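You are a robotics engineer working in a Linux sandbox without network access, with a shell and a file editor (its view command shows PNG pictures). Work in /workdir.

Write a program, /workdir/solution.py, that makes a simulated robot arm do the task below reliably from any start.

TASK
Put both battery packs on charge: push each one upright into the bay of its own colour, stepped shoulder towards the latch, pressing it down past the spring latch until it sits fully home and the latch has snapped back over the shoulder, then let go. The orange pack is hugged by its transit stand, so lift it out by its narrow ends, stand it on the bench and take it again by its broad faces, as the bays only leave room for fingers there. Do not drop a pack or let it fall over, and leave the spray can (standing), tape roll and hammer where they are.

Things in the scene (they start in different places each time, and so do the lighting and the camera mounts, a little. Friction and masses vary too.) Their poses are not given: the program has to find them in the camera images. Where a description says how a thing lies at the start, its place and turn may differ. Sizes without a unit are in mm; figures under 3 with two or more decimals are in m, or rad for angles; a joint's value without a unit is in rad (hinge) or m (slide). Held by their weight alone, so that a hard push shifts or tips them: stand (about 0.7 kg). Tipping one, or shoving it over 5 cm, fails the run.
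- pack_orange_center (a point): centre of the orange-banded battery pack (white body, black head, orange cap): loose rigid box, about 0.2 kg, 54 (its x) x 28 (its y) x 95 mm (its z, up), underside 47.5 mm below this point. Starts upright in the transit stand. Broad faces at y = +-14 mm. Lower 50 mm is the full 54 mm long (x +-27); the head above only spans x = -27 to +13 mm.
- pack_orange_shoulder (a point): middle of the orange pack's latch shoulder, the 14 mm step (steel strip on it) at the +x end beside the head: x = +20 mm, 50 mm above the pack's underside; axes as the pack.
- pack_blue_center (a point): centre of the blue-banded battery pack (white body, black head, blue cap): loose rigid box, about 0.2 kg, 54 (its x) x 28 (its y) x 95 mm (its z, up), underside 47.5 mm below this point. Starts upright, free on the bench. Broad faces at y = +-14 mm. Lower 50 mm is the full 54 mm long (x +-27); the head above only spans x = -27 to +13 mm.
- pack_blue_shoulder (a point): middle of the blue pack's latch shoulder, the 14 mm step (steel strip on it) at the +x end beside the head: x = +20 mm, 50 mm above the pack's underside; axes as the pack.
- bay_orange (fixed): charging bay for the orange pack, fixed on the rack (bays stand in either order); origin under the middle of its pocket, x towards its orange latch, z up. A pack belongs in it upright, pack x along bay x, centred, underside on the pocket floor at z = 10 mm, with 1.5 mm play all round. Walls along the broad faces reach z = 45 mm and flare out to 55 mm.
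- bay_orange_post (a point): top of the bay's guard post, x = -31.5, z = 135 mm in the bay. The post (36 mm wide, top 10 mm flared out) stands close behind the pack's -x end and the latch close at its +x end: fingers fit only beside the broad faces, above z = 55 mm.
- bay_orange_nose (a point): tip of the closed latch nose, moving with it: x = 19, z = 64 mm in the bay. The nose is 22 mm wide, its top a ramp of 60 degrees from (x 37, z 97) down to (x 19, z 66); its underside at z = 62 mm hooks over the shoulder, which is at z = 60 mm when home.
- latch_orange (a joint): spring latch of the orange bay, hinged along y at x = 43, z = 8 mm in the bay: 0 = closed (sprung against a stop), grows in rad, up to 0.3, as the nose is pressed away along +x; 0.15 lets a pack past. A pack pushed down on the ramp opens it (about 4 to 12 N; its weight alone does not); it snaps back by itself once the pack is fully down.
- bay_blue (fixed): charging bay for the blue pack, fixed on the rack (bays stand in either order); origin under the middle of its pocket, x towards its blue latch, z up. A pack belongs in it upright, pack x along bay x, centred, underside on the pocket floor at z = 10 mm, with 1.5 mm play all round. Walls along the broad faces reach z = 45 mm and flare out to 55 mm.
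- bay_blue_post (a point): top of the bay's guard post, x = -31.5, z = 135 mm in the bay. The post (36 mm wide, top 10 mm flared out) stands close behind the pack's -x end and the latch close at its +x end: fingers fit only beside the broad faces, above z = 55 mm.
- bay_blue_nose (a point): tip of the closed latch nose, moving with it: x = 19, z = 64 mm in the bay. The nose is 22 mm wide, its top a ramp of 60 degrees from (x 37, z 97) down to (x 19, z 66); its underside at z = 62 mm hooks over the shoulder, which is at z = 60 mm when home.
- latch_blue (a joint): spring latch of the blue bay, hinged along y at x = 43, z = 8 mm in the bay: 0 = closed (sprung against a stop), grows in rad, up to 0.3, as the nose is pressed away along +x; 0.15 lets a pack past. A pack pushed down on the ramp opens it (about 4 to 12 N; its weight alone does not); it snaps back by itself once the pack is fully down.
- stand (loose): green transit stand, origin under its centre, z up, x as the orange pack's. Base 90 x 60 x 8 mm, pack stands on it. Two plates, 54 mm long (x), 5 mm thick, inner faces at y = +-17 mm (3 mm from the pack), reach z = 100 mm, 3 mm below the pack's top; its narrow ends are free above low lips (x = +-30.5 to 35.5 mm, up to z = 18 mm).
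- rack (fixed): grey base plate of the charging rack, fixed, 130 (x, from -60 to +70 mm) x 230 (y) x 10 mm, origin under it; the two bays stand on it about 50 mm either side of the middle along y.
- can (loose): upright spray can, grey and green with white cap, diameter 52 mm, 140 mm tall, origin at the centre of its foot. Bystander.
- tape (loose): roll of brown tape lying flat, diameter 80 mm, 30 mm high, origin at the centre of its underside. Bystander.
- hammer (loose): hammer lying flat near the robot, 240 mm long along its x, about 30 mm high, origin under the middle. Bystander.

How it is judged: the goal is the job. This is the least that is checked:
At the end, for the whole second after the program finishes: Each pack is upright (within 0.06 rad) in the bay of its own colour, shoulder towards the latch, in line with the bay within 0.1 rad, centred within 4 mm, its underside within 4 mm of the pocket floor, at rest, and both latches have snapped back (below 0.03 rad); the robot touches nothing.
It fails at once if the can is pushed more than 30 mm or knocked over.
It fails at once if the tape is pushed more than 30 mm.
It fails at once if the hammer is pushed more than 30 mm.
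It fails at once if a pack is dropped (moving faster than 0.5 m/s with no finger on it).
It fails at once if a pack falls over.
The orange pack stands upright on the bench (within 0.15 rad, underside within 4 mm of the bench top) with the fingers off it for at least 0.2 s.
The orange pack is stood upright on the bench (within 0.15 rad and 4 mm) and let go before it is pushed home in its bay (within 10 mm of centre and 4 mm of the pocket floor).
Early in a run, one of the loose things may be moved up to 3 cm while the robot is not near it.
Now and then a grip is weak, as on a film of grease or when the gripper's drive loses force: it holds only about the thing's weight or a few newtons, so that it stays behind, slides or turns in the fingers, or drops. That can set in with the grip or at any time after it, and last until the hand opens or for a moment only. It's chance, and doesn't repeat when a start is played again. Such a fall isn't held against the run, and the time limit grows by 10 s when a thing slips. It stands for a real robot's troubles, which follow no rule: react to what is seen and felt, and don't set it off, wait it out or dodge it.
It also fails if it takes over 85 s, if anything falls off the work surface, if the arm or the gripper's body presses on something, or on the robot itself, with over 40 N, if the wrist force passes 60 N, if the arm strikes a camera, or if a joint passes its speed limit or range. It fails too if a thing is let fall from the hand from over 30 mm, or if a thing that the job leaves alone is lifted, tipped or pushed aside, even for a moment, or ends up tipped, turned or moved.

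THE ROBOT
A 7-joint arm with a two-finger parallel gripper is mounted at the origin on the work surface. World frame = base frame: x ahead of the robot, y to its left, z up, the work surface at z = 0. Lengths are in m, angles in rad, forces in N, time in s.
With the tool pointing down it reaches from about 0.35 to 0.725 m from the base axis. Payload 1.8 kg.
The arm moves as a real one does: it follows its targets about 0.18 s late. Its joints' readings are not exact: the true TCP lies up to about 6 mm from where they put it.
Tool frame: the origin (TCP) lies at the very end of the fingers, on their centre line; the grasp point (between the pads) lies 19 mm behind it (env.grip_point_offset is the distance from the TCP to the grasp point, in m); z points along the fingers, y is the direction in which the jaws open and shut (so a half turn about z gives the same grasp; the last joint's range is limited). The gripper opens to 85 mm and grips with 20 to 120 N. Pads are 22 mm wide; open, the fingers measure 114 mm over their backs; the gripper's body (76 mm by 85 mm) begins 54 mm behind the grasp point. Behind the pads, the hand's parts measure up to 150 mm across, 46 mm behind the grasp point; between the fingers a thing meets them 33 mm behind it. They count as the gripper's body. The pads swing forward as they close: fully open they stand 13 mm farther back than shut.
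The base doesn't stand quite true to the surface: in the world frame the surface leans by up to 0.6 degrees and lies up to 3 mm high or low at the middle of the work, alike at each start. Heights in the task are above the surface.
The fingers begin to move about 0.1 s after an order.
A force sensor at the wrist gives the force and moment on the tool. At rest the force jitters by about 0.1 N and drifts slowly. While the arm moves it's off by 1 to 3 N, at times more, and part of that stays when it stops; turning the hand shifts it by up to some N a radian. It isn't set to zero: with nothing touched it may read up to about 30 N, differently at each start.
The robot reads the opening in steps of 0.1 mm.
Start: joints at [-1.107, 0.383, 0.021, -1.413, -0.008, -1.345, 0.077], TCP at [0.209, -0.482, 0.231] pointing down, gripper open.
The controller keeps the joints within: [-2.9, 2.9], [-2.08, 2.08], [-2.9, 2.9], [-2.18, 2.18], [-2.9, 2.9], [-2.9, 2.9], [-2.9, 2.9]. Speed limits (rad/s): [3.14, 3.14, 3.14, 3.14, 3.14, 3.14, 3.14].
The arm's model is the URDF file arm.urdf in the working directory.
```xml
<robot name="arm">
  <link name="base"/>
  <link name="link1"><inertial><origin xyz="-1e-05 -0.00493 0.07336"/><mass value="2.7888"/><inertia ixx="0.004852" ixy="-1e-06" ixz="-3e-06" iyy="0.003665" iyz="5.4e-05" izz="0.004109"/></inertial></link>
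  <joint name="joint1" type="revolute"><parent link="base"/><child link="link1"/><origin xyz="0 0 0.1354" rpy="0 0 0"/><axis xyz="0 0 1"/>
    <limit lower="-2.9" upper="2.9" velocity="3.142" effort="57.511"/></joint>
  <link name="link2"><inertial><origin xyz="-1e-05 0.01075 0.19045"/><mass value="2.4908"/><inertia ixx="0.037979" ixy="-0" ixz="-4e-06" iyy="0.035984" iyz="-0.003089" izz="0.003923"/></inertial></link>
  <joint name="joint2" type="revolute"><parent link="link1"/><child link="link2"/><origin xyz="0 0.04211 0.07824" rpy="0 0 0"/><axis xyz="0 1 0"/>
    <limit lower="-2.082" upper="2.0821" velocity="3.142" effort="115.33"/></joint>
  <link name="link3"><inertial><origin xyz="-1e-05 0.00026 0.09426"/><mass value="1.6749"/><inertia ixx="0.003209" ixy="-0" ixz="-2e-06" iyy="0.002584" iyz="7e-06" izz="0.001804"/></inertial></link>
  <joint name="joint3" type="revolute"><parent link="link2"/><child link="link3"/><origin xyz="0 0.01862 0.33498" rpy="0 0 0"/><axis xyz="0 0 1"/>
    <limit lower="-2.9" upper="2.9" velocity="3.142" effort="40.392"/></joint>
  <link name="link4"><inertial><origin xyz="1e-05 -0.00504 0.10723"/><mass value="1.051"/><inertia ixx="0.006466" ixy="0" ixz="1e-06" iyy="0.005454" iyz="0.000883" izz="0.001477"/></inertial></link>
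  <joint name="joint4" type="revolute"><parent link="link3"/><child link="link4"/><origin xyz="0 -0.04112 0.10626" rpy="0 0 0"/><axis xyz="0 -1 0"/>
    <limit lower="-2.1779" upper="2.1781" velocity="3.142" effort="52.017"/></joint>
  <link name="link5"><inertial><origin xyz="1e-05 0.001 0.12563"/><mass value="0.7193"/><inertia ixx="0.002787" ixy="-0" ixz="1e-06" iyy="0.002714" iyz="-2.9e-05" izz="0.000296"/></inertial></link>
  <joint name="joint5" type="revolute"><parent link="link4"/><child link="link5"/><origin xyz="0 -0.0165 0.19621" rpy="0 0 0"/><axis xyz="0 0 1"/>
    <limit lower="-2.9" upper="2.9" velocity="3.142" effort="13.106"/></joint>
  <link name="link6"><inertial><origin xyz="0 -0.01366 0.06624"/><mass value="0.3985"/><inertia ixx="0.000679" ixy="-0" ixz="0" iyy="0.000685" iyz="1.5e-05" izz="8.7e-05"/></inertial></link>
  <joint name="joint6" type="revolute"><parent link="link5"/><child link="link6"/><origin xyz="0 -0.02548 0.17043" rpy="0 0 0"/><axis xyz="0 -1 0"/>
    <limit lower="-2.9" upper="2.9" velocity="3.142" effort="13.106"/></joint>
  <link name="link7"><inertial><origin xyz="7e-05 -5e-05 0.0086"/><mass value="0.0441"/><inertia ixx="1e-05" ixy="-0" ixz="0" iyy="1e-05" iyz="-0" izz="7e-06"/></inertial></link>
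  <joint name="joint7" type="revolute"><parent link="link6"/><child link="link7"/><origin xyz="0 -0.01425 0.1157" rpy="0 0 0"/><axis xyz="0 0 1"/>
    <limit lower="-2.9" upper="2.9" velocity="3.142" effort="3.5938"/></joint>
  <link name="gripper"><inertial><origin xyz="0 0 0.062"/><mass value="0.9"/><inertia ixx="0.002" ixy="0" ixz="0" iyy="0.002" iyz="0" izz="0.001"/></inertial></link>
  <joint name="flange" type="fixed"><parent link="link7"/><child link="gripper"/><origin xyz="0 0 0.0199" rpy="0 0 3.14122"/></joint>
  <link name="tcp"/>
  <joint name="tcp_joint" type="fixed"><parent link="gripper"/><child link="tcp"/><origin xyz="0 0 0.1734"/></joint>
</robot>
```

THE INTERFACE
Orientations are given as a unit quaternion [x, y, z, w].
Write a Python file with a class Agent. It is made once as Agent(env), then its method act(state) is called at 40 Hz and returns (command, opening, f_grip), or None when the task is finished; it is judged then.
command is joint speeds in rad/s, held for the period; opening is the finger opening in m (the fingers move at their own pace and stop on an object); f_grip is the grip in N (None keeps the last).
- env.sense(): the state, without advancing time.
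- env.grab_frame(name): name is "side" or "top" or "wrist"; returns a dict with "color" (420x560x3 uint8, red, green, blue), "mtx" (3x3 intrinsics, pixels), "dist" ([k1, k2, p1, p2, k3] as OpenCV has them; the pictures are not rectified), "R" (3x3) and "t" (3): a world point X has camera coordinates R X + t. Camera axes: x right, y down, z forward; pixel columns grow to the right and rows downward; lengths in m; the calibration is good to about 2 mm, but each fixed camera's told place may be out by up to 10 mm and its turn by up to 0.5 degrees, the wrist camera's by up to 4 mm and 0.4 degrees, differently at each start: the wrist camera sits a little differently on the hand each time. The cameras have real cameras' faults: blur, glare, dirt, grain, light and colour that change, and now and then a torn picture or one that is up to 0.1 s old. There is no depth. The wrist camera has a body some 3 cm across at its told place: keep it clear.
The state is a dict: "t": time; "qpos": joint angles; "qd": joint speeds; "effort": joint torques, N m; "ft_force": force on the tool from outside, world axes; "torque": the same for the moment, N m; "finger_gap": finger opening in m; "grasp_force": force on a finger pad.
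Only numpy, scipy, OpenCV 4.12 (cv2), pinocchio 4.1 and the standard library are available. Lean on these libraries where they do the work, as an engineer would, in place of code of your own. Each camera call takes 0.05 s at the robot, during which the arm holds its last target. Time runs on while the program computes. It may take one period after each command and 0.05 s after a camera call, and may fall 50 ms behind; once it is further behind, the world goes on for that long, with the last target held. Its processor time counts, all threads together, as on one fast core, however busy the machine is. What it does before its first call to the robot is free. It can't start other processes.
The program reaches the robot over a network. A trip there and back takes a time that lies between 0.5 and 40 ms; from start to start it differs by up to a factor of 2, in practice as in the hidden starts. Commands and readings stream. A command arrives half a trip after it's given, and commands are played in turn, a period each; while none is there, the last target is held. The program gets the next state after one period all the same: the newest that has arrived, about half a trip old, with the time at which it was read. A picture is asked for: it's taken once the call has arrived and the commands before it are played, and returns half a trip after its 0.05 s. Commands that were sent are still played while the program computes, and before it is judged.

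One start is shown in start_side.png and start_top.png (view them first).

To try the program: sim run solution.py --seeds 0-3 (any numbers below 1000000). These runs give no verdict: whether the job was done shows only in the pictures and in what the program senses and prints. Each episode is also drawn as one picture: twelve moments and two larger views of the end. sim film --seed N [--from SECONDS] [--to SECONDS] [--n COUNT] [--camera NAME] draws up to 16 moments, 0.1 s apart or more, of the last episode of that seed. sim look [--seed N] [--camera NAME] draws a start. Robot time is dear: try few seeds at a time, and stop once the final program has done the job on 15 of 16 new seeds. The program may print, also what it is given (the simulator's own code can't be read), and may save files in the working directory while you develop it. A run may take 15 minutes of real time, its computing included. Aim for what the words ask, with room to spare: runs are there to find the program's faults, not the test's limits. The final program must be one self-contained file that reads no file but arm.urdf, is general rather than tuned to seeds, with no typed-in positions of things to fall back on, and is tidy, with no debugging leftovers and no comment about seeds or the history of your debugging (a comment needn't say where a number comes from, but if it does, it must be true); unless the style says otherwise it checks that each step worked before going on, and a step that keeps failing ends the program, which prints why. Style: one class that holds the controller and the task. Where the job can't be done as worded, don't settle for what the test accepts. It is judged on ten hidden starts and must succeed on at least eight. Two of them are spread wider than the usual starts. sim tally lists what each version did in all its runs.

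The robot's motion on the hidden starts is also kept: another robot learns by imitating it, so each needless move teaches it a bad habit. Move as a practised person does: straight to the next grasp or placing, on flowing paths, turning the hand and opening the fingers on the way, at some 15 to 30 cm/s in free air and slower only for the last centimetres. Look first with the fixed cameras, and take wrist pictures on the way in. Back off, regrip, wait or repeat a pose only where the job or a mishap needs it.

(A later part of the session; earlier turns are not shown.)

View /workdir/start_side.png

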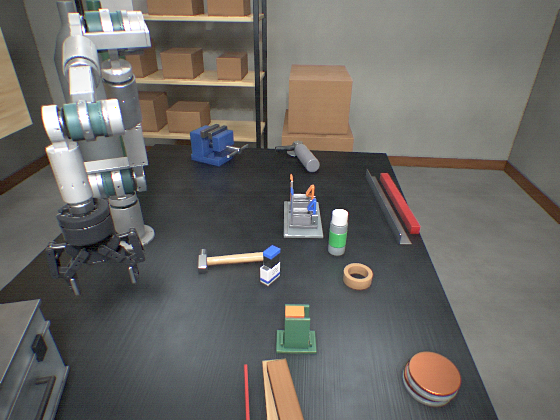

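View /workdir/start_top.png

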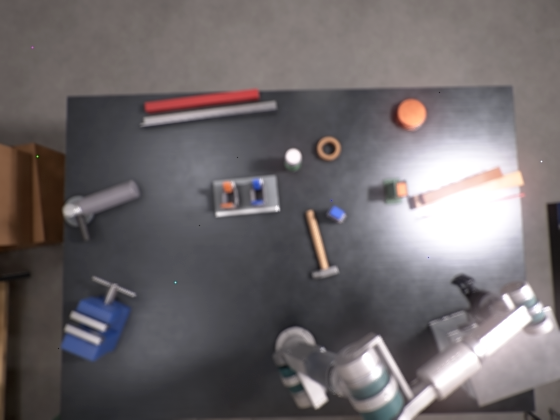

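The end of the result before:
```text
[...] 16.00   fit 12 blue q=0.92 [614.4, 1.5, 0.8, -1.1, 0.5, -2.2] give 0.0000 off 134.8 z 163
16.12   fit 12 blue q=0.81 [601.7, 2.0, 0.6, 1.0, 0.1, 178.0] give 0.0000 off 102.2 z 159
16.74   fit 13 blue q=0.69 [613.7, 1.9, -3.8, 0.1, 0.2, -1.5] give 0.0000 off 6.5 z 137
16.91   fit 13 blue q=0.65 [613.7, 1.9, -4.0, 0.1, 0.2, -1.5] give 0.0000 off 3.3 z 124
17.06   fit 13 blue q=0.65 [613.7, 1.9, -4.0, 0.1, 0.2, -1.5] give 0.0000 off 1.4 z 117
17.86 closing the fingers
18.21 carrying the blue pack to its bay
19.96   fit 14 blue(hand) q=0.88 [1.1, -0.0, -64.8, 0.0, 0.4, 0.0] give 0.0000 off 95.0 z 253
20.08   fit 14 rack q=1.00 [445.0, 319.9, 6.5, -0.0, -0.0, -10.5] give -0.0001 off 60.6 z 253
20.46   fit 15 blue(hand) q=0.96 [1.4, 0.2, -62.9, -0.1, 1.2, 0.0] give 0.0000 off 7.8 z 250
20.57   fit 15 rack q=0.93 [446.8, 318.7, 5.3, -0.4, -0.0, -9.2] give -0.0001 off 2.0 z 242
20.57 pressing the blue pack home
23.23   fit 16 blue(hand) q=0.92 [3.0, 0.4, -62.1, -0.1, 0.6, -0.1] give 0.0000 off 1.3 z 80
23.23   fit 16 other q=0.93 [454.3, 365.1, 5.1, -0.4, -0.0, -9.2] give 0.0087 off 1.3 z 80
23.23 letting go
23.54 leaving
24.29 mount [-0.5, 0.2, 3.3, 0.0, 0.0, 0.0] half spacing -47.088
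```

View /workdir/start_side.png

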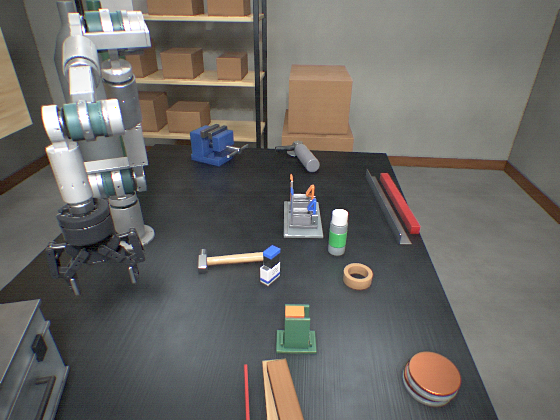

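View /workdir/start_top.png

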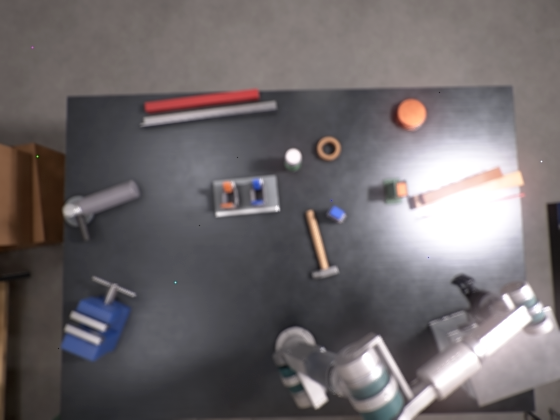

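```bash
cd /workdir/dev && cat > t_face.py <<'E'
from vf import *
for s in [0,1,2,4,6,7,8,9,10,11,12,13]:
    D=load('run_%d'%s); best={}
    for f in D['fits']:
        if f[1] in('blue','stand','orange') and len(f[4])==7 and f[4][0]==0.01 and f[0] not in best: best[f[0]]=f
    out=[]
    for i,f in best.items():
        if f[6][0]<.6: continue
        v=view_of(D['F'][i]);T=f[6][1];t=time.process_time()
        a=A.match(v,f[2],T,0.002)[0];b=A.match(v,f[2],A.turned(T,[np.pi])[0],0.002)[0]
        out.append('%s q%.2f %.2f/%.2f'%(f[1][0],f[6][0],a,b))
    print(s,' | '.join(out),'%.0fms'%(1e3*(time.process_time()-t)))
E
python3 t_face.py
```

```text
0 s q0.90 0.80/0.65 | s q0.90 0.77/0.70 | o q0.91 0.90/0.82 | b q0.97 0.61/0.67 | b q0.95 0.64/0.71 13ms
1 s q0.90 0.76/0.76 | s q0.90 0.86/0.86 | o q0.99 0.62/0.69 | b q0.91 0.84/0.72 | b q0.90 0.92/0.85 14ms
2 s q0.82 0.88/0.81 | o q0.73 0.74/0.76 | o q0.95 0.86/0.80 | b q0.88 0.40/0.36 | b q0.95 0.76/0.75 | b q0.97 0.75/0.73 15ms
4 s q0.94 0.83/0.75 | s q0.95 0.79/0.80 | o q0.90 0.84/0.78 | b q0.79 0.78/0.77 | b q0.98 0.80/0.72 | b q0.97 0.78/0.71 16ms
6 s q0.94 0.74/0.60 | s q0.92 0.84/0.70 | o q0.92 0.91/0.84 | b q0.97 0.70/0.62 | b q0.79 0.85/0.81 9ms
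7 s q0.95 0.85/0.77 | s q0.92 0.84/0.82 | o q0.93 0.89/0.83 | b q0.91 0.74/0.65 | b q0.93 0.87/0.80 | b q0.87 0.87/0.80 14ms
8 s q0.93 0.74/0.61 | s q0.92 0.86/0.72 | o q0.99 0.89/0.84 | b q0.94 0.77/0.63 | b q0.88 0.87/0.80 14ms
9 s q0.87 0.73/0.67 | s q0.85 0.87/0.84 | o q0.96 0.80/0.81 | b q0.72 0.55/0.47 | b q0.96 0.82/0.80 | b q0.98 0.81/0.74 14ms
10 s q0.90 0.75/0.62 | s q0.90 0.83/0.71 | o q0.97 0.91/0.84 | b q0.60 0.70/0.58 | b q0.89 0.83/0.81 14ms
11 s q0.93 0.90/0.76 | s q0.96 0.80/0.77 | o q0.98 0.83/0.79 | b q1.00 0.81/0.78 | b q1.00 0.88/0.87 15ms
12 s q0.92 0.71/0.66 | s q0.95 0.86/0.85 | o q0.91 0.80/0.80 | b q0.92 0.83/0.71 | b q0.69 0.73/0.78 13ms
13 s q0.89 0.70/0.64 | s q0.92 0.86/0.83 | o q0.93 0.83/0.81 | b q0.86 0.87/0.77 | b q0.98 0.88/0.81 13ms
```

```bash
cd /workdir/dev && cat > t_face.py <<'E'
from vf import *
def test(v,model,T):
    poses=A.turned(T,[0,np.pi])
    c=np.vstack([A.project(v,transform(P,model['corners'])) for P in poses]);lo,hi=np.maximum(c.min(0),0),np.minimum(c.max(0),[559,419])
    px=np.stack(np.meshgrid(*np.linspace(lo,hi,50).T),-1)
    own,other=(A.cast(v,px,[(model,P),v['fingers']])[1].reshape(50,50) for P in poses)
    light=np.log(A.sample(v['rgb'],px).min(2)+v['floor'])
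    er=lambda m: cv2.erode(np.uint8(m),np.ones((2,2)))>0
    dark=lambda p:np.isin(p,(BENCH,BLACK,GREEN))
    a,b=er((own==WHITE)&dark(other)),er((other==WHITE)&dark(own))
    w,d=(own==WHITE)&(other==WHITE),(own==BENCH)&(other==BENCH)
    f=lambda m:np.median(light[m])-np.median(light[d]) if m.sum()>3 else np.nan
    return 'a%d:%.2f b%d:%.2f w%.2f'%(a.sum(),f(a),b.sum(),f(b),f(w))
for s in [0,1,2,4,6,7,8,9,10,11,12,13]:
    D=load('run_%d'%s); best={}
    for f in D['fits']:
        if f[1] in('blue',) and len(f[4])==7 and f[4][0]==0.01 and f[0] not in best: best[f[0]]=f
    out=[]
    for i,f in best.items():
        if f[6][0]<.6: continue
        v=view_of(D['F'][i]);T=f[6][1];t=time.process_time()
        out.append('%d q%.2f %s'%(i,f[6][0],test(v,f[2],T)))
    print(s,' | '.join(out),'%.0fms'%(1e3*(time.process_time()-t)))
E
python3 t_face.py
```

```text
0 12 q0.97 a106:-0.02 b0:nan w-0.09 | 13 q0.95 a157:0.02 b0:nan w-0.11 9ms
1 12 q0.91 a137:0.49 b20:-0.26 w0.06 | 13 q0.90 a176:0.74 b0:nan w0.41 8ms
2 12 q0.88 a77:-0.18 b0:nan w-0.15 | 13 q0.95 a188:0.23 b0:nan w0.11 | 14 q0.97 a183:0.20 b0:nan w0.07 8ms
4 12 q0.79 a120:0.65 b0:nan w0.18 | 13 q0.98 a178:0.66 b0:nan w0.73 | 14 q0.97 a159:0.85 b0:nan w0.74 7ms
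6 12 q0.97 a91:0.34 b24:-0.40 w0.00 | 13 q0.79 a161:0.57 b2:nan w0.55 8ms
7 12 q0.91 a99:0.75 b133:-0.03 w0.20 | 13 q0.93 a181:1.06 b0:nan w0.60 | 14 q0.87 a167:1.07 b0:nan w0.57 7ms
8 12 q0.94 a168:0.86 b91:-0.03 w0.21 | 13 q0.88 a181:0.78 b0:nan w0.60 8ms
9 12 q0.72 a130:0.46 b9:-0.01 w0.24 | 13 q0.96 a195:0.55 b0:nan w0.47 | 14 q0.98 a189:0.60 b0:nan w0.53 8ms
10 12 q0.60 a0:nan b112:-0.16 w-0.21 | 13 q0.89 a170:0.81 b0:nan w0.63 8ms
11 12 q1.00 a132:0.33 b0:nan w0.58 | 13 q1.00 a191:0.36 b0:nan w0.56 7ms
12 12 q0.92 a176:0.46 b139:-0.00 w0.20 | 13 q0.69 a197:0.15 b0:nan w0.15 7ms
13 12 q0.86 a141:0.57 b5:-0.22 w0.17 | 13 q0.98 a188:0.72 b0:nan w0.62 8ms
```

```bash
cd /workdir/dev && cat > t_face.py <<'E'
from vf import *
for s in [0,1,2,4,6,7,8,9,10,11,12,13]:
    D=load('run_%d'%s); best={}
    for f in D['fits']:
        if f[1] in('blue','orange') and len(f[4])==7 and f[4][0]==0.01 and f[0] not in best: best[f[0]]=f
    out=[]
    for i,f in best.items():
        v=view_of(D['F'][i]);T=f[6][1];P=A.turned(pose(*T[:2,3],f[3][2,3],heading(T)),[np.pi])[0]
        r=A.fit(v,f[2],P,*STANDING)
        side=(inv(T)@v['place'])[0,3]
        out.append('%s%d x%+.2f %.2f/%.2f'%(f[1][0],i,side,f[6][0],r[0]))
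    print(s,' | '.join(out))
E
python3 t_face.py
```

```text
0 o6 x+0.07 0.91/0.78 | b12 x+0.09 0.97/0.77 | b13 x+0.08 0.95/0.78
1 o6 x+0.07 0.99/0.73 | b12 x+0.03 0.91/0.86 | b13 x+0.07 0.90/0.96
2 o4 x+0.01 0.73/0.70 | o6 x+0.07 0.95/0.68 | b12 x+0.13 0.88/0.59 | b13 x+0.07 0.95/0.82 | b14 x+0.07 0.97/0.79
4 o6 x+0.07 0.90/0.77 | b12 x+0.06 0.79/0.80 | b13 x+0.07 0.98/0.78 | b14 x+0.07 0.97/0.77
6 o6 x+0.07 0.92/0.71 | b12 x+0.11 0.97/0.85 | b13 x+0.07 0.79/0.72
7 o6 x+0.07 0.93/0.68 | b12 x-0.04 0.91/0.79 | b13 x+0.07 0.93/0.95 | b14 x+0.07 0.87/0.78
8 o6 x+0.07 0.99/0.68 | b12 x+0.05 0.94/0.81 | b13 x+0.07 0.88/0.85
9 o6 x+0.07 0.96/0.72 | b12 x+0.09 0.72/0.73 | b13 x+0.07 0.96/0.63 | b14 x+0.07 0.98/0.75
10 o6 x+0.07 0.97/0.77 | b12 x-0.06 0.60/0.82 | b13 x+0.07 0.89/0.92
11 o6 x+0.07 0.98/0.72 | b12 x+0.09 1.00/0.74 | b13 x+0.08 1.00/0.79
12 o6 x+0.07 0.91/0.67 | b12 x-0.01 0.92/0.81 | b13 x+0.07 0.69/0.80
13 o6 x+0.07 0.93/0.68 | b12 x+0.04 0.86/0.84 | b13 x+0.07 0.98/0.98
```

```bash
cd /workdir && cp solution.py dev/v8.py && cat > dev/edit1.py <<'E'
import re
s=open('/workdir/solution.py').read()
def rep(a,b):
    global s
    assert s.count(a)==1,(s.count(a),a)
    s=s.replace(a,b)
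def between(a,b,new):
    global s
    i=s.index(a); j=s.index(b,i) if b else len(s)
    s=s[:i]+new+s[j:]

rep('import time\n','import itertools\nimport time\n')
rep('''GOOD_FIT, SURE_FIT = 0.65, 0.82
''','''SEEN, WELL_SEEN = 0.3, 0.55                  # correlation of a drawing with a picture
GOOD_FIT, SURE_FIT = 0.65, 0.82              # share of an outline that is found in place
''')
rep('''BROAD, NARROW = 28 * MM, 40 * MM             # the head's width between its broad faces and its narrow ends
''','')
rep('''GRIP_HEIGHT = 64 * MM
''','''GRIP_HEIGHT = 64 * MM
BROAD, NARROW = 28 * MM, 40 * MM             # the head's width between its broad faces and its narrow ends
''')
rep('''TURN_SPEED = 1.8
''','''TURN_SPEED = 1.8
TURN_OVER_HEIGHT = 0.24
''')
between('def pose(','def transform(','''def pose(x=0.0, y=0.0, z=0.0, yaw=0.0, pitch=0.0, roll=0.0):
    T = np.eye(4)
    T[:3, :3] = pin.rpy.rpyToMatrix(float(roll), float(pitch), float(yaw))
    T[:3, 3] = x, y, z
    return T


''')
rep('''def box(x0''','''def aligning(a, b):
    """The least turn that takes direction a to direction b."""
    return pin.Quaternion.FromTwoVectors(np.array(a, float), np.array(b, float)).matrix()


def box(x0''')
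rep('''def first(items):
    return items[0]
''','''def first(items):
    return items[0]


def grid(*axes):
    return np.stack(np.meshgrid(*axes), -1).reshape(-1, len(axes))
''')
rep('''    changes = np.stack(np.meshgrid(x, y, z, roll, pitch, yaw, give), -1).reshape(-1, 7)
    return changes * (''','''    return grid(x, y, z, roll, pitch, yaw, give) * (''')
rep('STANDING = ([0.01, 0.01, 0.003, 0.01, 0.01, 0.1, 1.0],\n            trials','ON_BENCH = ([0.01, 0.01, 0.003, 0.01, 0.01, 0.1, 1.0],\n            trials')
rep('''        self.facing_known = set()                # packs whose shoulder the wrist camera has told apart
''','')
rep('''x, y, z, yaw, and a small tilt about x and y.
        self.ref = self.goal = self.target = None''','''x, y, z, yaw, and the tilt about x and y.
        self.ref = self.goal = None
        self.target = None                       # the joint target that the commands add up to''')
rep('''    # ---------------------------------------------------------------- pictures
''','''    def at_rest(self, model, T):
        """The nearest pose in which the model rests on the bench on one of its faces."""
        up = T[:3, np.abs(T[2, :3]).argmax()]
        rest = T.copy()
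        rest[:3, :3] = aligning(up * up[2], [0, 0, 1]) @ T[:3, :3]
        rest[2, 3] += self.bench - transform(rest, model["corners"])[:, 2].min()
        return rest

    # ---------------------------------------------------------------- pictures
''')
rep('''        grid = np.stack(np.meshgrid(*(np.arange(a - margin * step, b + margin * step, step)
                                      for a, b in zip(low, high))), -1)
        inner = grid[margin''','''        pixels = np.stack(np.meshgrid(*(np.arange(a - margin * step, b + margin * step, step)
                                        for a, b in zip(low, high))), -1)
        inner = pixels[margin''')
rep('self.sample(view["rgb"], grid)','self.sample(view["rgb"], pixels)')
rep('''                best = np.mean(scores), pose(*shift) @ T
            yield from self.breathe()
        return best''','''                best = np.mean(scores), pose(*shift) @ T
            yield from self.breathe()
        return best''')
between('    def find_pack(','    def find_rack(','''    def find_pack(self, model, score, tips=((0, 0),)):
        """Tries the likeliest places for a pack's cap at all turns; `tips` are the pack's pitch and roll."""
        cap = pose(-HEAD_X, 0, 0.007 - PACK_HEIGHT)
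        rests = [self.at_rest(model, pose(0, 0, 0, 0, *tip) @ cap) for tip in np.radians(tips)]
        found = []
        for x, y in self.peaks(score * WITHIN_REACH, 4):
            poses = [pose(x, y, 0, yaw) @ rest for rest in rests for yaw in np.radians(np.arange(0, 360, 20))]
            found.append((yield from self.search(self.views, model, poses, 0.018)))
            if found[-1][0] > WELL_SEEN:
                break
        poses = self.turned(max(found, key=first)[1], np.radians(np.r_[span(15, 5), 180 + span(15, 5)]))
        return (yield from self.search(self.views, model, poses, 0.015))

    def find_stand(self):
        green = cv2.GaussianBlur(self.evidence(GREEN, 0.04), (0, 0), 2)
        return (yield from self.find_pack(self.stand_model, green * self.evidence(ORANGE, STAND_FLOOR + PACK_HEIGHT)))

    def find_standing(self, colour):
        score = self.evidence(colour, PACK_HEIGHT - 0.005) * (self.distance_to_rack() > 0.01)
        return (yield from self.find_pack(self.pack_model[colour], score))

    def find_fallen(self, colour, near):
        score = self.evidence(colour, 0.025) * (self.distance_to_rack() > 0) / (0.1 + norm(CELLS - near, axis=2))
        return (yield from self.find_pack(self.pack_model[colour], score, ((0, 90), (0, -90), (90, 0), (-90, 0))))

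''')
between('    def find_blue(','    def find_can(','')
rep('''        upright = pose(x, y)
        upright[:3, :3] = pin.rpy.rpyToMatrix(np.pi / 2, 0.0, 0.0)
        return (yield from self.search(self.views, self.can_model, [upright], 0.03))''','''        return (yield from self.search(self.views, self.can_model, [pose(x, y, roll=np.pi / 2)], 0.03))''')
rep('def vote(self, view, model, T, others, trials):\n        """The one of the trial changes','def vote(self, view, model, T, others, changes):\n        """The one of the trial changes')
i=s.index('    def vote(');j=s.index('    def fit(')
s=s[:i]+re.sub(r'\btrials\b','changes',s[i:j])+s[j:]
rep('def fit(self, view, model, prior, spread, trials, others=()):','def fit(self, view, model, prior, spread, changes, others=()):')
rep('a vote among the trials, then','a vote among the changes, then')
rep('self.vote(view, model, prior, others, trials)','self.vote(view, model, prior, others, changes)')
rep('''        for span, count in ((6.5 * MM, 21), (0.6 * MM, 7)):
            shifts = shift + np.stack(np.meshgrid(*[np.linspace(-span, span, count)] * 3), -1).reshape(-1, 3)
''','''        for steps in (span(6.5, 0.65), span(0.6, 0.2)):
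            shifts = shift + grid(steps, steps, steps) * MM
''')
between('    def measure_pack(','    def measure_rack(','''    def measure_pack(self, view, colour, needed=GOOD_FIT):
        """Updates the pose of a pack that is not held; it may have been moved since it was last seen."""
        fit = self.fit_in_bay if self.in_bay(colour, self.packs[colour]) else self.fit_on_bench
        quality, T = yield from fit(view, colour)
        if quality < needed:
            return None
        if self.in_stand(colour):
            self.stand = T
        self.packs[colour] = T
        return T

    def fit_in_bay(self, view, colour):
        best = 0.0, None
        for guess in [self.packs[colour]] + [self.bay(colour) @ pose(z=z) for z in np.linspace(RAMP, POCKET_FLOOR, 4)]:
            if best[0] < SURE_FIT:
                found = self.fit(view, self.pack_model[colour], guess, *BETWEEN_PADS[BROAD], self.scenery())
                best = max(best, found[:2], key=first)
                yield from self.breathe()
        return best

    def fit_on_bench(self, view, colour):
        model = self.stand_model if self.in_stand(colour) else self.pack_model[colour]
        prior = self.at_rest(model, self.packs[colour])
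        axes = np.roll([0, 1, 2], np.abs(prior[2, :3]).argmax() - 2)    # a fallen pack has another axis up
        spread, changes = (np.take(values, np.r_[axes, axes + 3, 6], -1) for values in ON_BENCH)

        def fit_from(T):
            return self.fit(view, model, self.at_rest(model, T), spread, changes)[:2]

        best = fit_from(prior)
        guess = pose(*(best[1] - prior)[:2, 3]) @ prior
        for turns, radius in (([0, -20, 20], 0.05), (span(90, 15), 0.015)):
            if best[0] < SURE_FIT:
                yield from self.breathe()
                _, guess = yield from self.search([view], model, self.turned(guess, np.radians(turns)), radius)
                best = max(best, fit_from(guess), key=first)
        if best[0] < SURE_FIT:
            # With its shoulder hidden, a pack the other way round fits fairly well too, so it must win clearly.
            yield from self.breathe()
            reverse = fit_from(self.turned(best[1], [np.pi])[0])
            if reverse[0] > max(0.88, best[0] + 0.2):
                return reverse
        return best

''')
between('    @staticmethod\n    def upright(','    # ---------------------------------------------------------------- arm control','')
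between('    @staticmethod\n    def twist(','    def advance_reference(','''    @staticmethod
    def coordinates(hand):
        """A pose of the hand as x, y, z, yaw, and its tilt from pointing down about x and y."""
        tilt = aligning([0, 0, -1], hand[:3, 2])
        return np.r_[hand[:3, 3], heading(tilt.T @ hand[:3, :3]), pin.log3(tilt)[:2]]

    @staticmethod
    def twist(place):
        """About the angle that the last joint takes for the hand's coordinates, with the elbow up."""
        return np.arctan2(place[1], place[0]) - place[3] + 0.08

    def solve(self, q, place):
        """Joint angles near q, with the same third joint, that take the hand to the coordinates."""
        rotation = pin.exp3(np.r_[place[4:], 0]) @ (pose(yaw=place[3]) @ DOWN)[:3, :3]
        q, free = q.copy(), [0, 1, 3, 4, 5, 6]
        for _ in range(3):
            T = self.fk(q)
            error = np.r_[place[:3] - T[:3, 3], pin.log3(rotation @ T[:3, :3].T)]
            J = pin.computeFrameJacobian(self.arm, self.arm_data, q, self.tcp_frame, pin.LOCAL_WORLD_ALIGNED)[:, free]
            q[free] += np.linalg.solve(J.T @ J + 1e-4 * np.eye(6), J.T @ error)
        return np.clip(q, self.arm.lowerPositionLimit + 0.04, self.arm.upperPositionLimit - 0.04)

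    def joint_speeds(self):
        """Takes the joint target to the reference. The elbow swings out when the last joint runs short."""
        twist = max(self.twist(self.ref), self.twist(self.goal), key=abs)
        swing = -np.sign(twist) * np.clip(2.0 * (abs(twist) - 2.65), 0, 1.45)
        q = self.target.copy()
        q[2] += np.clip(4 * (swing - q[2]), -0.9, 0.9) * DT
        speeds = (self.solve(q, self.ref) - self.target) / DT
        speeds /= max(1.0, np.abs(speeds).max() / 2.4)
        self.target += speeds * DT
        return speeds

    def can_follow(self, hands):
        """Whether the arm gets from pose to pose smoothly, with the elbow up and the wrist not folded."""
        q, last = self.target * [1, 1, 0, 1, 1, 1, 1], self.ref
        for place in map(self.coordinates, hands):
            place[3] += self.twist(place) - wrap(self.twist(place))
            for step in np.linspace(last, place, 16)[1:]:
                q, before = self.solve(q, step), q
                if (np.abs(q - before).max() > 0.5 or norm(self.fk(q)[:3, 3] - step[:3]) > MM
                        or abs(q[5]) > 2.2 or abs(q[6]) > 2.8 or abs(self.twist(place)) > 2.6):
                    return False
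            last = place
        return True

''')
rep('(*speeds, 0.5), (0.9','(*speeds, 1.0), (0.9')
between('    def aim(','    def force(','''    def aim(self, hand, z_speed=None):
        """Sets the goal: reached over the obstacles, or directly if a vertical speed is given."""
        self.goal, self.z_speed = self.goal_for(hand), z_speed

    def goal_for(self, hand):
        """The hand's coordinates, with the yaw in the turn nearest to the present goal that the last joint allows."""
        place = self.coordinates(hand)
        turn = wrap(place[3] - self.goal[3])
        place[3] = self.goal[3] + turn
        twist = self.twist(place)
        if abs(twist) > (3.5 if abs(turn) < 0.5 else np.pi):
            place[3] += twist - wrap(twist)
        return place

    def halt(self):
        """Stops the hand. The reference, which leads it, is taken back to relieve a contact."""
        lag = self.hand[:3, 3] - self.ref[:3]
        self.ref[:3] += lag * (np.abs(lag) > [4 * MM, 4 * MM, 0])
        self.goal, self.speed, self.z_speed = self.ref.copy(), np.zeros(6), 0.1

    def rise_to(self, height, what):
        self.goal[2], self.z_speed = max(height, self.goal[2]), 0.25
        yield from self.wait(lambda: self.hand[2, 3] > height - 0.01, what)

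''')
between('    def off_goal(','    def breathe(','''    def off_goal(self):
        """How far the hand is from its goal across the bench, counting its turn at 4 cm radius."""
        way = self.goal - self.coordinates(self.hand)
        return norm(way[:2]) + 0.04 * norm(wrap(way[3:]))

''')
between('    def pause(','    def let_go(','')
between('    def grip_pose(','    def shift_round(','''    def grip_pose(self, colour, width):
        """The hand's pose on an upright pack's head. On the broad faces the camera looks at the shoulder."""
        pack = pose(*self.packs[colour][:3, 3], heading(self.packs[colour]))
        if self.in_bay(colour, pack):
            height = max(POCKET_FLOOR, (inv(self.bay(colour)) @ pack)[2, 3])
            return self.bay(colour) @ pose(-MM, 0, height + GRIP_HEIGHT) @ DOWN
        if width == BROAD:
            return pack @ pose(-MM, 0, GRIP_HEIGHT) @ DOWN
        grips = [pack @ pose(HEAD_X, 0, GRIP_HEIGHT, turn) @ DOWN for turn in (-np.pi / 2, np.pi / 2)]
        return min(grips, key=lambda grip: abs(self.goal_for(grip)[3] - self.goal[3]))

    def room_for(self, hand, colour, width):
        """How much room the other things leave for the fingers, links, body and camera of the hand at a pack."""
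        finger = width / MM / 2 + 26
        parts = [((-14, -finger, -42), (14, finger, 0)), ((-20, -70, -70), (20, 70, -42)),
                 ((-38, -43, -350), (38, 43, -70)), ((57, -32, -160), (88, -2, -130))]
        points = transform(hand, np.array([grid(*np.linspace(*corners, 9).T) for corners in parts]) * MM)
        room = points[1:, :, 2].min() - self.bench - 0.025
        for centre, radius, top in self.obstacles(without=colour):
            beside = points[points[..., 2] < top + 3 * MM]
            room = np.min(norm(beside[:, :2] - centre, axis=1) - radius, initial=room)
        return room

    def hemmed_in(self, colour):
        """Whether a standing pack's broad faces are out of the fingers' reach, so that it must be moved first."""
        broad, narrow = (self.room_for(self.grip_pose(colour, width), colour, width) for width in (BROAD, NARROW))
        return self.in_stand(colour) or broad < min(0.008, narrow)

    def take(self, colour, width):
        """Grips an upright pack's head, from above or from where the fingers already are."""
        offset = self.hand[:3, 3] - self.grip_pose(colour, width)[:3, 3]
        if norm(offset[:2]) < 0.012 and offset[2] < 0.022:
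            yield from self.shift_round(colour, width)
        else:
            yield from self.reach_down(colour, width, lambda: self.grip_pose(colour, width))
        if self.in_stand(colour):
            self.bench = self.stand[2, 3] - STAND_FLOOR
        yield from self.close_on(colour, width)

    def above(self, grip):
        """The hand pointing down over a grip, with the fingers just clear of an upright pack."""
        x, y, z, yaw = self.coordinates(grip)[:4]
        return pose(x, y, max(z - GRIP_HEIGHT, self.bench) + PACK_HEIGHT + 0.015, yaw) @ DOWN

    def reach_down(self, colour, width, grip):
        """Takes the open fingers to grip(), the hand's pose for the pack as last measured."""
        what = f"reaching for the {NAMES[colour]} pack"
        self.opening = width + 0.018
        yield from self.approach(lambda: self.above(grip()),
                                 lambda: self.in_view(self.pack_model[colour], self.packs[colour]),
                                 lambda view: self.measure_pack(view, colour), what)
        self.zero_force()
        self.aim(grip(), 0.09)
        yield from self.wait(lambda: self.hand[2, 3] < self.goal[2] + 5 * MM, what, max_force=9.0)

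''')
rep('''        for _ in range(2):
            if (yield from self.measure_pack(self.picture("wrist"), colour)) is not None:
                break
            yield from self.pause(0.1)
        else:
            raise''','''        if not (yield from self.spot_pack(colour, GOOD_FIT)):
            raise''')
rep('''    def close_on(''','''    def spot_pack(self, colour, needed):
        """Whether the wrist camera finds the pack from where it is. One picture may be torn or old."""
        for _ in range(2):
            if (yield from self.measure_pack(self.picture("wrist"), colour, needed)) is not None:
                return True
            yield
        return False

    def close_on(''')
rep('pin.exp3(np.cross(across, [0, np.sign(across[1]), 0])) @ held','aligning(across, [0, across[1], 0]) @ held')
rep('''        self.held, self.held_colour, self.held_width = held, colour, width
''','''        self.held, self.held_colour, self.held_width = held, colour, width

    def just_lifted(self):
        """Whether the held pack is still right above the place it was taken from."""
        offset = (self.hand @ self.held - self.packs[self.held_colour])[:3, 3]
        return norm(offset[:2]) < 0.006 and offset[2] < 0.04
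''')
between('''        yield from self.wait(step, what)
        self.halt()''','    # ---------------------------------------------------------------- putting a pack in its bay','''        yield from self.wait(step, what)
        self.halt()
        if self.hand[2, 3] > height + 0.015:
            raise RuntimeError(f"something was in the way while {what}")
        felt = self.force()[2] > 4.5
        yield from self.let_go(self.held_width + 0.028)
        if not felt:
            # The pack has slid up between weak fingers, and so it stands at the place all the same.
            self.packs[self.held_colour][2, 3] = place[2, 3]

    def stand_on_bench(self, colour):
        """Carries the held pack to a free spot and stands it there, facing like its bay."""
        what = f"standing the {NAMES[colour]} pack on the bench"
        place = self.free_spot(colour)
        self.aim(pose(z=0.03) @ place @ inv(self.held))
        yield from self.wait(lambda: not self.just_lifted(), what, firm=True)
        yield from self.wait(lambda: norm(self.goal[:2] - self.ref[:2]) < 0.03, what)
        yield from self.measure_held(self.picture("wrist"))
        self.aim(pose(z=0.03) @ place @ inv(self.held))
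        yield from self.wait(lambda: norm((self.goal - self.ref)[:2]) < 0.004 and self.off_goal() < 0.04, what)
        yield from self.set_down(place, what)
        self.bench = np.clip(self.packs[colour][2, 3], self.bench - 3 * MM, self.bench + 3 * MM)

''')
between('''        self.halt()
        view, hang =''',None,'''        self.halt()
        if self.hand[2, 3] > home + 0.03:
            raise RuntimeError(f"the pack jammed while {what}")
        view = self.picture("wrist")
        yield from self.measure_held(view, self.scenery())
        pack = view["hand"] @ self.held
        height, angle = (inv(bay) @ pack)[2, 3] - POCKET_FLOOR, self.latch_angle(view, colour, pack)
        latched = (angle < 0.05 and height < 0.012) or (bears and height < 0.005 and not angle > 0.1)
        yield from self.let_go(0.042)
        if not latched:
            raise RuntimeError(f"the latch has not snapped back after {what}")
        del self.packs[colour]
        self.charging.append(colour)

    # ---------------------------------------------------------------- mishaps

    def recover(self, colour):
        """Gets back to a state to go on from: the pack let go at a known place, or held in the mouth of its bay."""
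        self.halt()
        yield from self.wait(lambda: norm(self.force()) < 15, "easing off", 1.0, np.inf)
        if self.held is None:
            if self.state["finger_gap"] < BROAD + 5 * MM or not self.in_bay(colour, self.packs[colour]):
                yield from self.look_for(colour)
        elif self.in_bay(colour, self.hand @ self.held):
            return
        elif self.just_lifted():
            yield from self.measure_held(self.picture("wrist"), [(self.empty_stand_model, self.stand)])
            yield from self.set_down(self.packs[colour], f"putting the {NAMES[colour]} pack back")
        elif lean(DOWN @ self.held) < 0.5:
            yield from self.stand_on_bench(colour)
        else:
            raise RuntimeError(f"the {NAMES[colour]} pack hangs askew in the fingers")

    def look_for(self, colour):
        """Finds a pack that got away: under the hand with the wrist camera, or else with the fixed cameras."""
        what, here = f"looking for the {NAMES[colour]} pack", self.hand[:2, 3]
        self.opening = np.clip(self.state["finger_gap"] + 0.015, 0.046, 0.085)
        yield from self.wait(lambda: self.state["finger_gap"] > self.opening - 6 * MM, what)
        over_bay = norm(here - self.bay(colour)[:2, 3]) < 0.03
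        if over_bay:
            self.packs[colour] = self.bay(colour) @ pose(z=RAMP)
        yield from self.rise_to(self.clear_height(here[None])[0] + 0.01, what)
        if norm(here - self.packs[colour][:2, 3]) < 0.08:
            if (yield from self.spot_pack(colour, GOOD_FIT if over_bay else SURE_FIT)):
                return
        self.aim(self.fk(START_JOINTS))
        yield from self.wait(lambda: self.off_goal() < 0.1, what)
        yield from self.take_overview()
        found = [(yield from self.find_standing(colour)), (yield from self.find_fallen(colour, here))]
        if colour == ORANGE:
            found.append((yield from self.find_stand()))
            if found[2][0] > max(found[0][0], found[1][0]):
                self.stand = found[2][1]
        score, T = max(found, key=first)
        if score < SEEN:
            raise RuntimeError(f"the {NAMES[colour]} pack is nowhere to be seen")
        self.packs[colour] = T

    @staticmethod
    def raised(hand):
        return pose(z=TURN_OVER_HEIGHT - hand[2, 3]) @ hand

    def plan_turning_over(self, colour, width):
        """A slanted grip on a fallen pack, in its frame, and a place where the arm can then stand it up."""
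        pack, spot = self.at_rest(self.pack_model[colour], self.packs[colour]), self.free_spot(colour)
        head = transform(pack, np.array([HEAD_X, 0, 0.07])) - [0, 0, 3 * MM]
        for slant, flip in itertools.product(np.radians([40, 25, 10]), (0, np.pi)):
            grip = pose(*head, np.arctan2(pack[1, 2], pack[0, 2]), slant) @ pose(yaw=flip) @ DOWN
            start = [self.above(grip), grip, self.raised(grip)]
            if self.room_for(grip, colour, width) < 0 or not self.can_follow(start):
                continue
            for turn in sorted(np.radians(span(165, 30) + 15), key=abs):
                place = spot @ pose(yaw=turn)
                end = place @ inv(pack) @ grip
                if self.room_for(end, colour, width) > 0.01 and self.can_follow(start + [self.raised(end), end]):
                    return inv(pack) @ grip, place
                yield from self.breathe()
        raise RuntimeError(f"the fallen {NAMES[colour]} pack lies where the hand can't turn it over")

    def stand_up(self, colour):
        """Grips a fallen pack at a slant, turns it upright in the air and stands it on the bench."""
        what = f"standing the fallen {NAMES[colour]} pack up"
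        width = NARROW if abs(self.packs[colour][2, 1]) > 0.7 else BROAD
        grip, place = yield from self.plan_turning_over(colour, width)
        yield from self.reach_down(colour, width, lambda: self.packs[colour] @ grip)
        yield from self.close_on(colour, width)
        yield from self.rise_to(0.12, what)
        self.aim(self.raised(place @ inv(self.held)))
        yield from self.wait(lambda: self.off_goal() < 0.006, what)
        yield from self.measure_held(self.picture("wrist"))
        yield from self.set_down(place, what)
        yield from self.rise_to(0.18, what)

    # ---------------------------------------------------------------- the task

    def start_arm(self):
        """The controller's joint target sets out from the start joints, which the readings miss a little."""
        at_start = np.abs(self.state["qpos"] - START_JOINTS).max() < 0.02
        self.target = np.array(START_JOINTS if at_start else self.state["qpos"], float)
        self.ref = self.coordinates(self.fk(self.target))
        self.goal = self.ref.copy()
        self.zero_force()

    def survey(self):
        """Finds the stand, the rack, the blue pack and the can with the fixed cameras."""
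        for _ in range(TRIES):
            yield from self.take_overview()
            scores = {}
            scores["stand"], self.stand = yield from self.find_stand()
            scores["rack"], self.rack = yield from self.find_rack()
            scores["blue pack"], blue = yield from self.find_standing(BLUE)
            scores["can"], self.can = yield from self.find_can()
            self.packs = {ORANGE: self.stand, BLUE: blue}
            if min(scores.values()) > SEEN:
                return
        raise RuntimeError(f"the {min(scores, key=scores.get)} is nowhere to be seen")

    def look_again(self):
        """Finds the blue pack and the can once more, as either may have been moved meanwhile."""
        yield from self.take_overview()
        score, blue = yield from self.find_standing(BLUE)
        if score > WELL_SEEN:
            self.packs[BLUE] = blue
        score, can = yield from self.find_can()
        if score > WELL_SEEN:
            self.can = can

    def put_on_charge(self, colour):
        if self.held is not None:
            yield from self.carry_to_bay(colour)
        elif self.in_bay(colour, self.packs[colour]):
            yield from self.take(colour, BROAD)
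        else:
            if lean(self.packs[colour]) > 0.5:
                yield from self.stand_up(colour)
            if self.hemmed_in(colour):
                yield from self.take(colour, NARROW)
                yield from self.stand_on_bench(colour)
            yield from self.take(colour, BROAD)
            yield from self.carry_to_bay(colour)
        yield from self.press_home(colour)

    def charge(self, colour):
        for attempt in range(TRIES):
            try:
                if attempt:
                    yield from self.recover(colour)
                yield from self.put_on_charge(colour)
                return
            except RuntimeError as trouble:
                print(f"{self.state['t']:.1f} s: {trouble}")
        raise RuntimeError(f"the {NAMES[colour]} pack is not on charge after {TRIES} tries")

    def run(self):
        try:
            self.calibrate_mount()
            yield from self.survey()
            yield
            self.start_arm()
            yield from self.charge(ORANGE)
            self.goal[2], self.z_speed = self.rack[2, 3] + POST_TOP + 0.025, 0.25
            yield from self.look_again()
            yield from self.charge(BLUE)
            yield from self.rise_to(self.rack[2, 3] + POST_TOP + 0.025, "leaving")
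            print(f"{self.state['t']:.1f} s: both packs are latched in their bays")
        except RuntimeError as trouble:
            print("Giving up:", trouble)
            if self.ref is not None:
                self.halt()
                yield
''')
open('/workdir/solution.py','w').write(s)
E
python3 dev/edit1.py && python3 -m pyflakes solution.py; awk 'length>120{print FILENAME": "FNR}' solution.py; grep -n "yaw_for\|upright(\|pause\|STANDING" solution.py
cat > dev/t_survey.py <<'E'
from off import *
import v8
for s in range(18):
    D=load('start_%d'%s);a=Agent(Env(D));a.state=D['st'];b=v8.Agent(Env(D));b.state=D['st']
    t=time.process_time();a.calibrate_mount();run(a.survey());t=time.process_time()-t;run(b.survey())
    a.start_arm.__func__; a.forces=[np.zeros(3)];a.start_arm();b.goal=a.goal.copy()
    d=lambda x,y:np.abs(show(x)-show(y))[[0,1,5]]
    print(s,'%.2fs'%t,d(a.stand,b.stand),d(a.packs[BLUE],b.packs[BLUE]),d(a.can,b.can)[:2],np.abs(a.mount-b.mount).max().round(4),[round(1e3*x) for w in(BROAD,NARROW) for x in (a.room_for(a.grip_pose(BLUE,w),BLUE,w),b.room_for(BLUE,w))])
E
cd dev; python3 t_survey.py
```

```text
0 1.24s [0. 0. 0.] [0. 0. 0.] [0. 0.] 0.0 [67, 67, 52, 52]
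1 0.75s [0. 0. 0.] [0. 0. 0.] [0. 0.] 0.0 [81, 84, 58, 58]
2 0.71s [0. 0. 0.] [0. 0. 0.] [0. 0.] 0.0 [81, 118, 81, 143]
3 1.03s [0. 0. 0.] [0. 0. 0.] [0. 0.] 0.0 [-5, -5, 6, 6]
4 1.03s [0. 0. 0.] [0. 0. 0.] [0. 0.] 0.0 [81, 92, 81, 108]
5 1.01s [0. 0. 0.] [0. 0. 0.] [0. 0.] 0.0 [81, 93, 63, 63]
6 1.00s [0. 0. 0.] [0. 0. 0.] [0. 0.] 0.0 [70, 70, 45, 45]
7 1.05s [0. 0. 0.] [0. 0. 0.] [0. 0.] 0.0 [53, 53, 81, 85]
8 1.01s [0. 0. 0.] [0. 0. 0.] [0. 0.] 0.0 [81, 86, 81, 82]
9 0.68s [0. 0. 0.] [0. 0. 0.] [0. 0.] 0.0 [80, 80, 81, 112]
10 0.70s [0. 0. 0.] [0. 0. 0.] [0. 0.] 0.0 [40, 40, 19, 19]
11 1.23s [0. 0. 0.] [0. 0. 0.] [0. 0.] 0.0 [75, 75, 81, 93]
12 0.76s [0. 0. 0.] [0. 0. 0.] [0. 0.] 0.0 [51, 51, 25, 25]
13 1.02s [0. 0. 0.] [0. 0. 0.] [0. 0.] 0.0 [61, 60, 25, 25]
14 0.72s [0. 0. 0.] [0. 0. 0.] [0. 0.] 0.0 [73, 73, 81, 104]
15 0.68s [0. 0. 0.] [0. 0. 0.] [0. 0.] 0.0 [81, 94, 81, 112]
16 0.70s [0. 0. 0.] [0. 0. 0.] [0. 0.] 0.0 [81, 87, 81, 103]
17 0.72s [0. 0. 0.] [0. 0. 0.] [0. 0.] 0.0 [67, 66, 40, 40]
```

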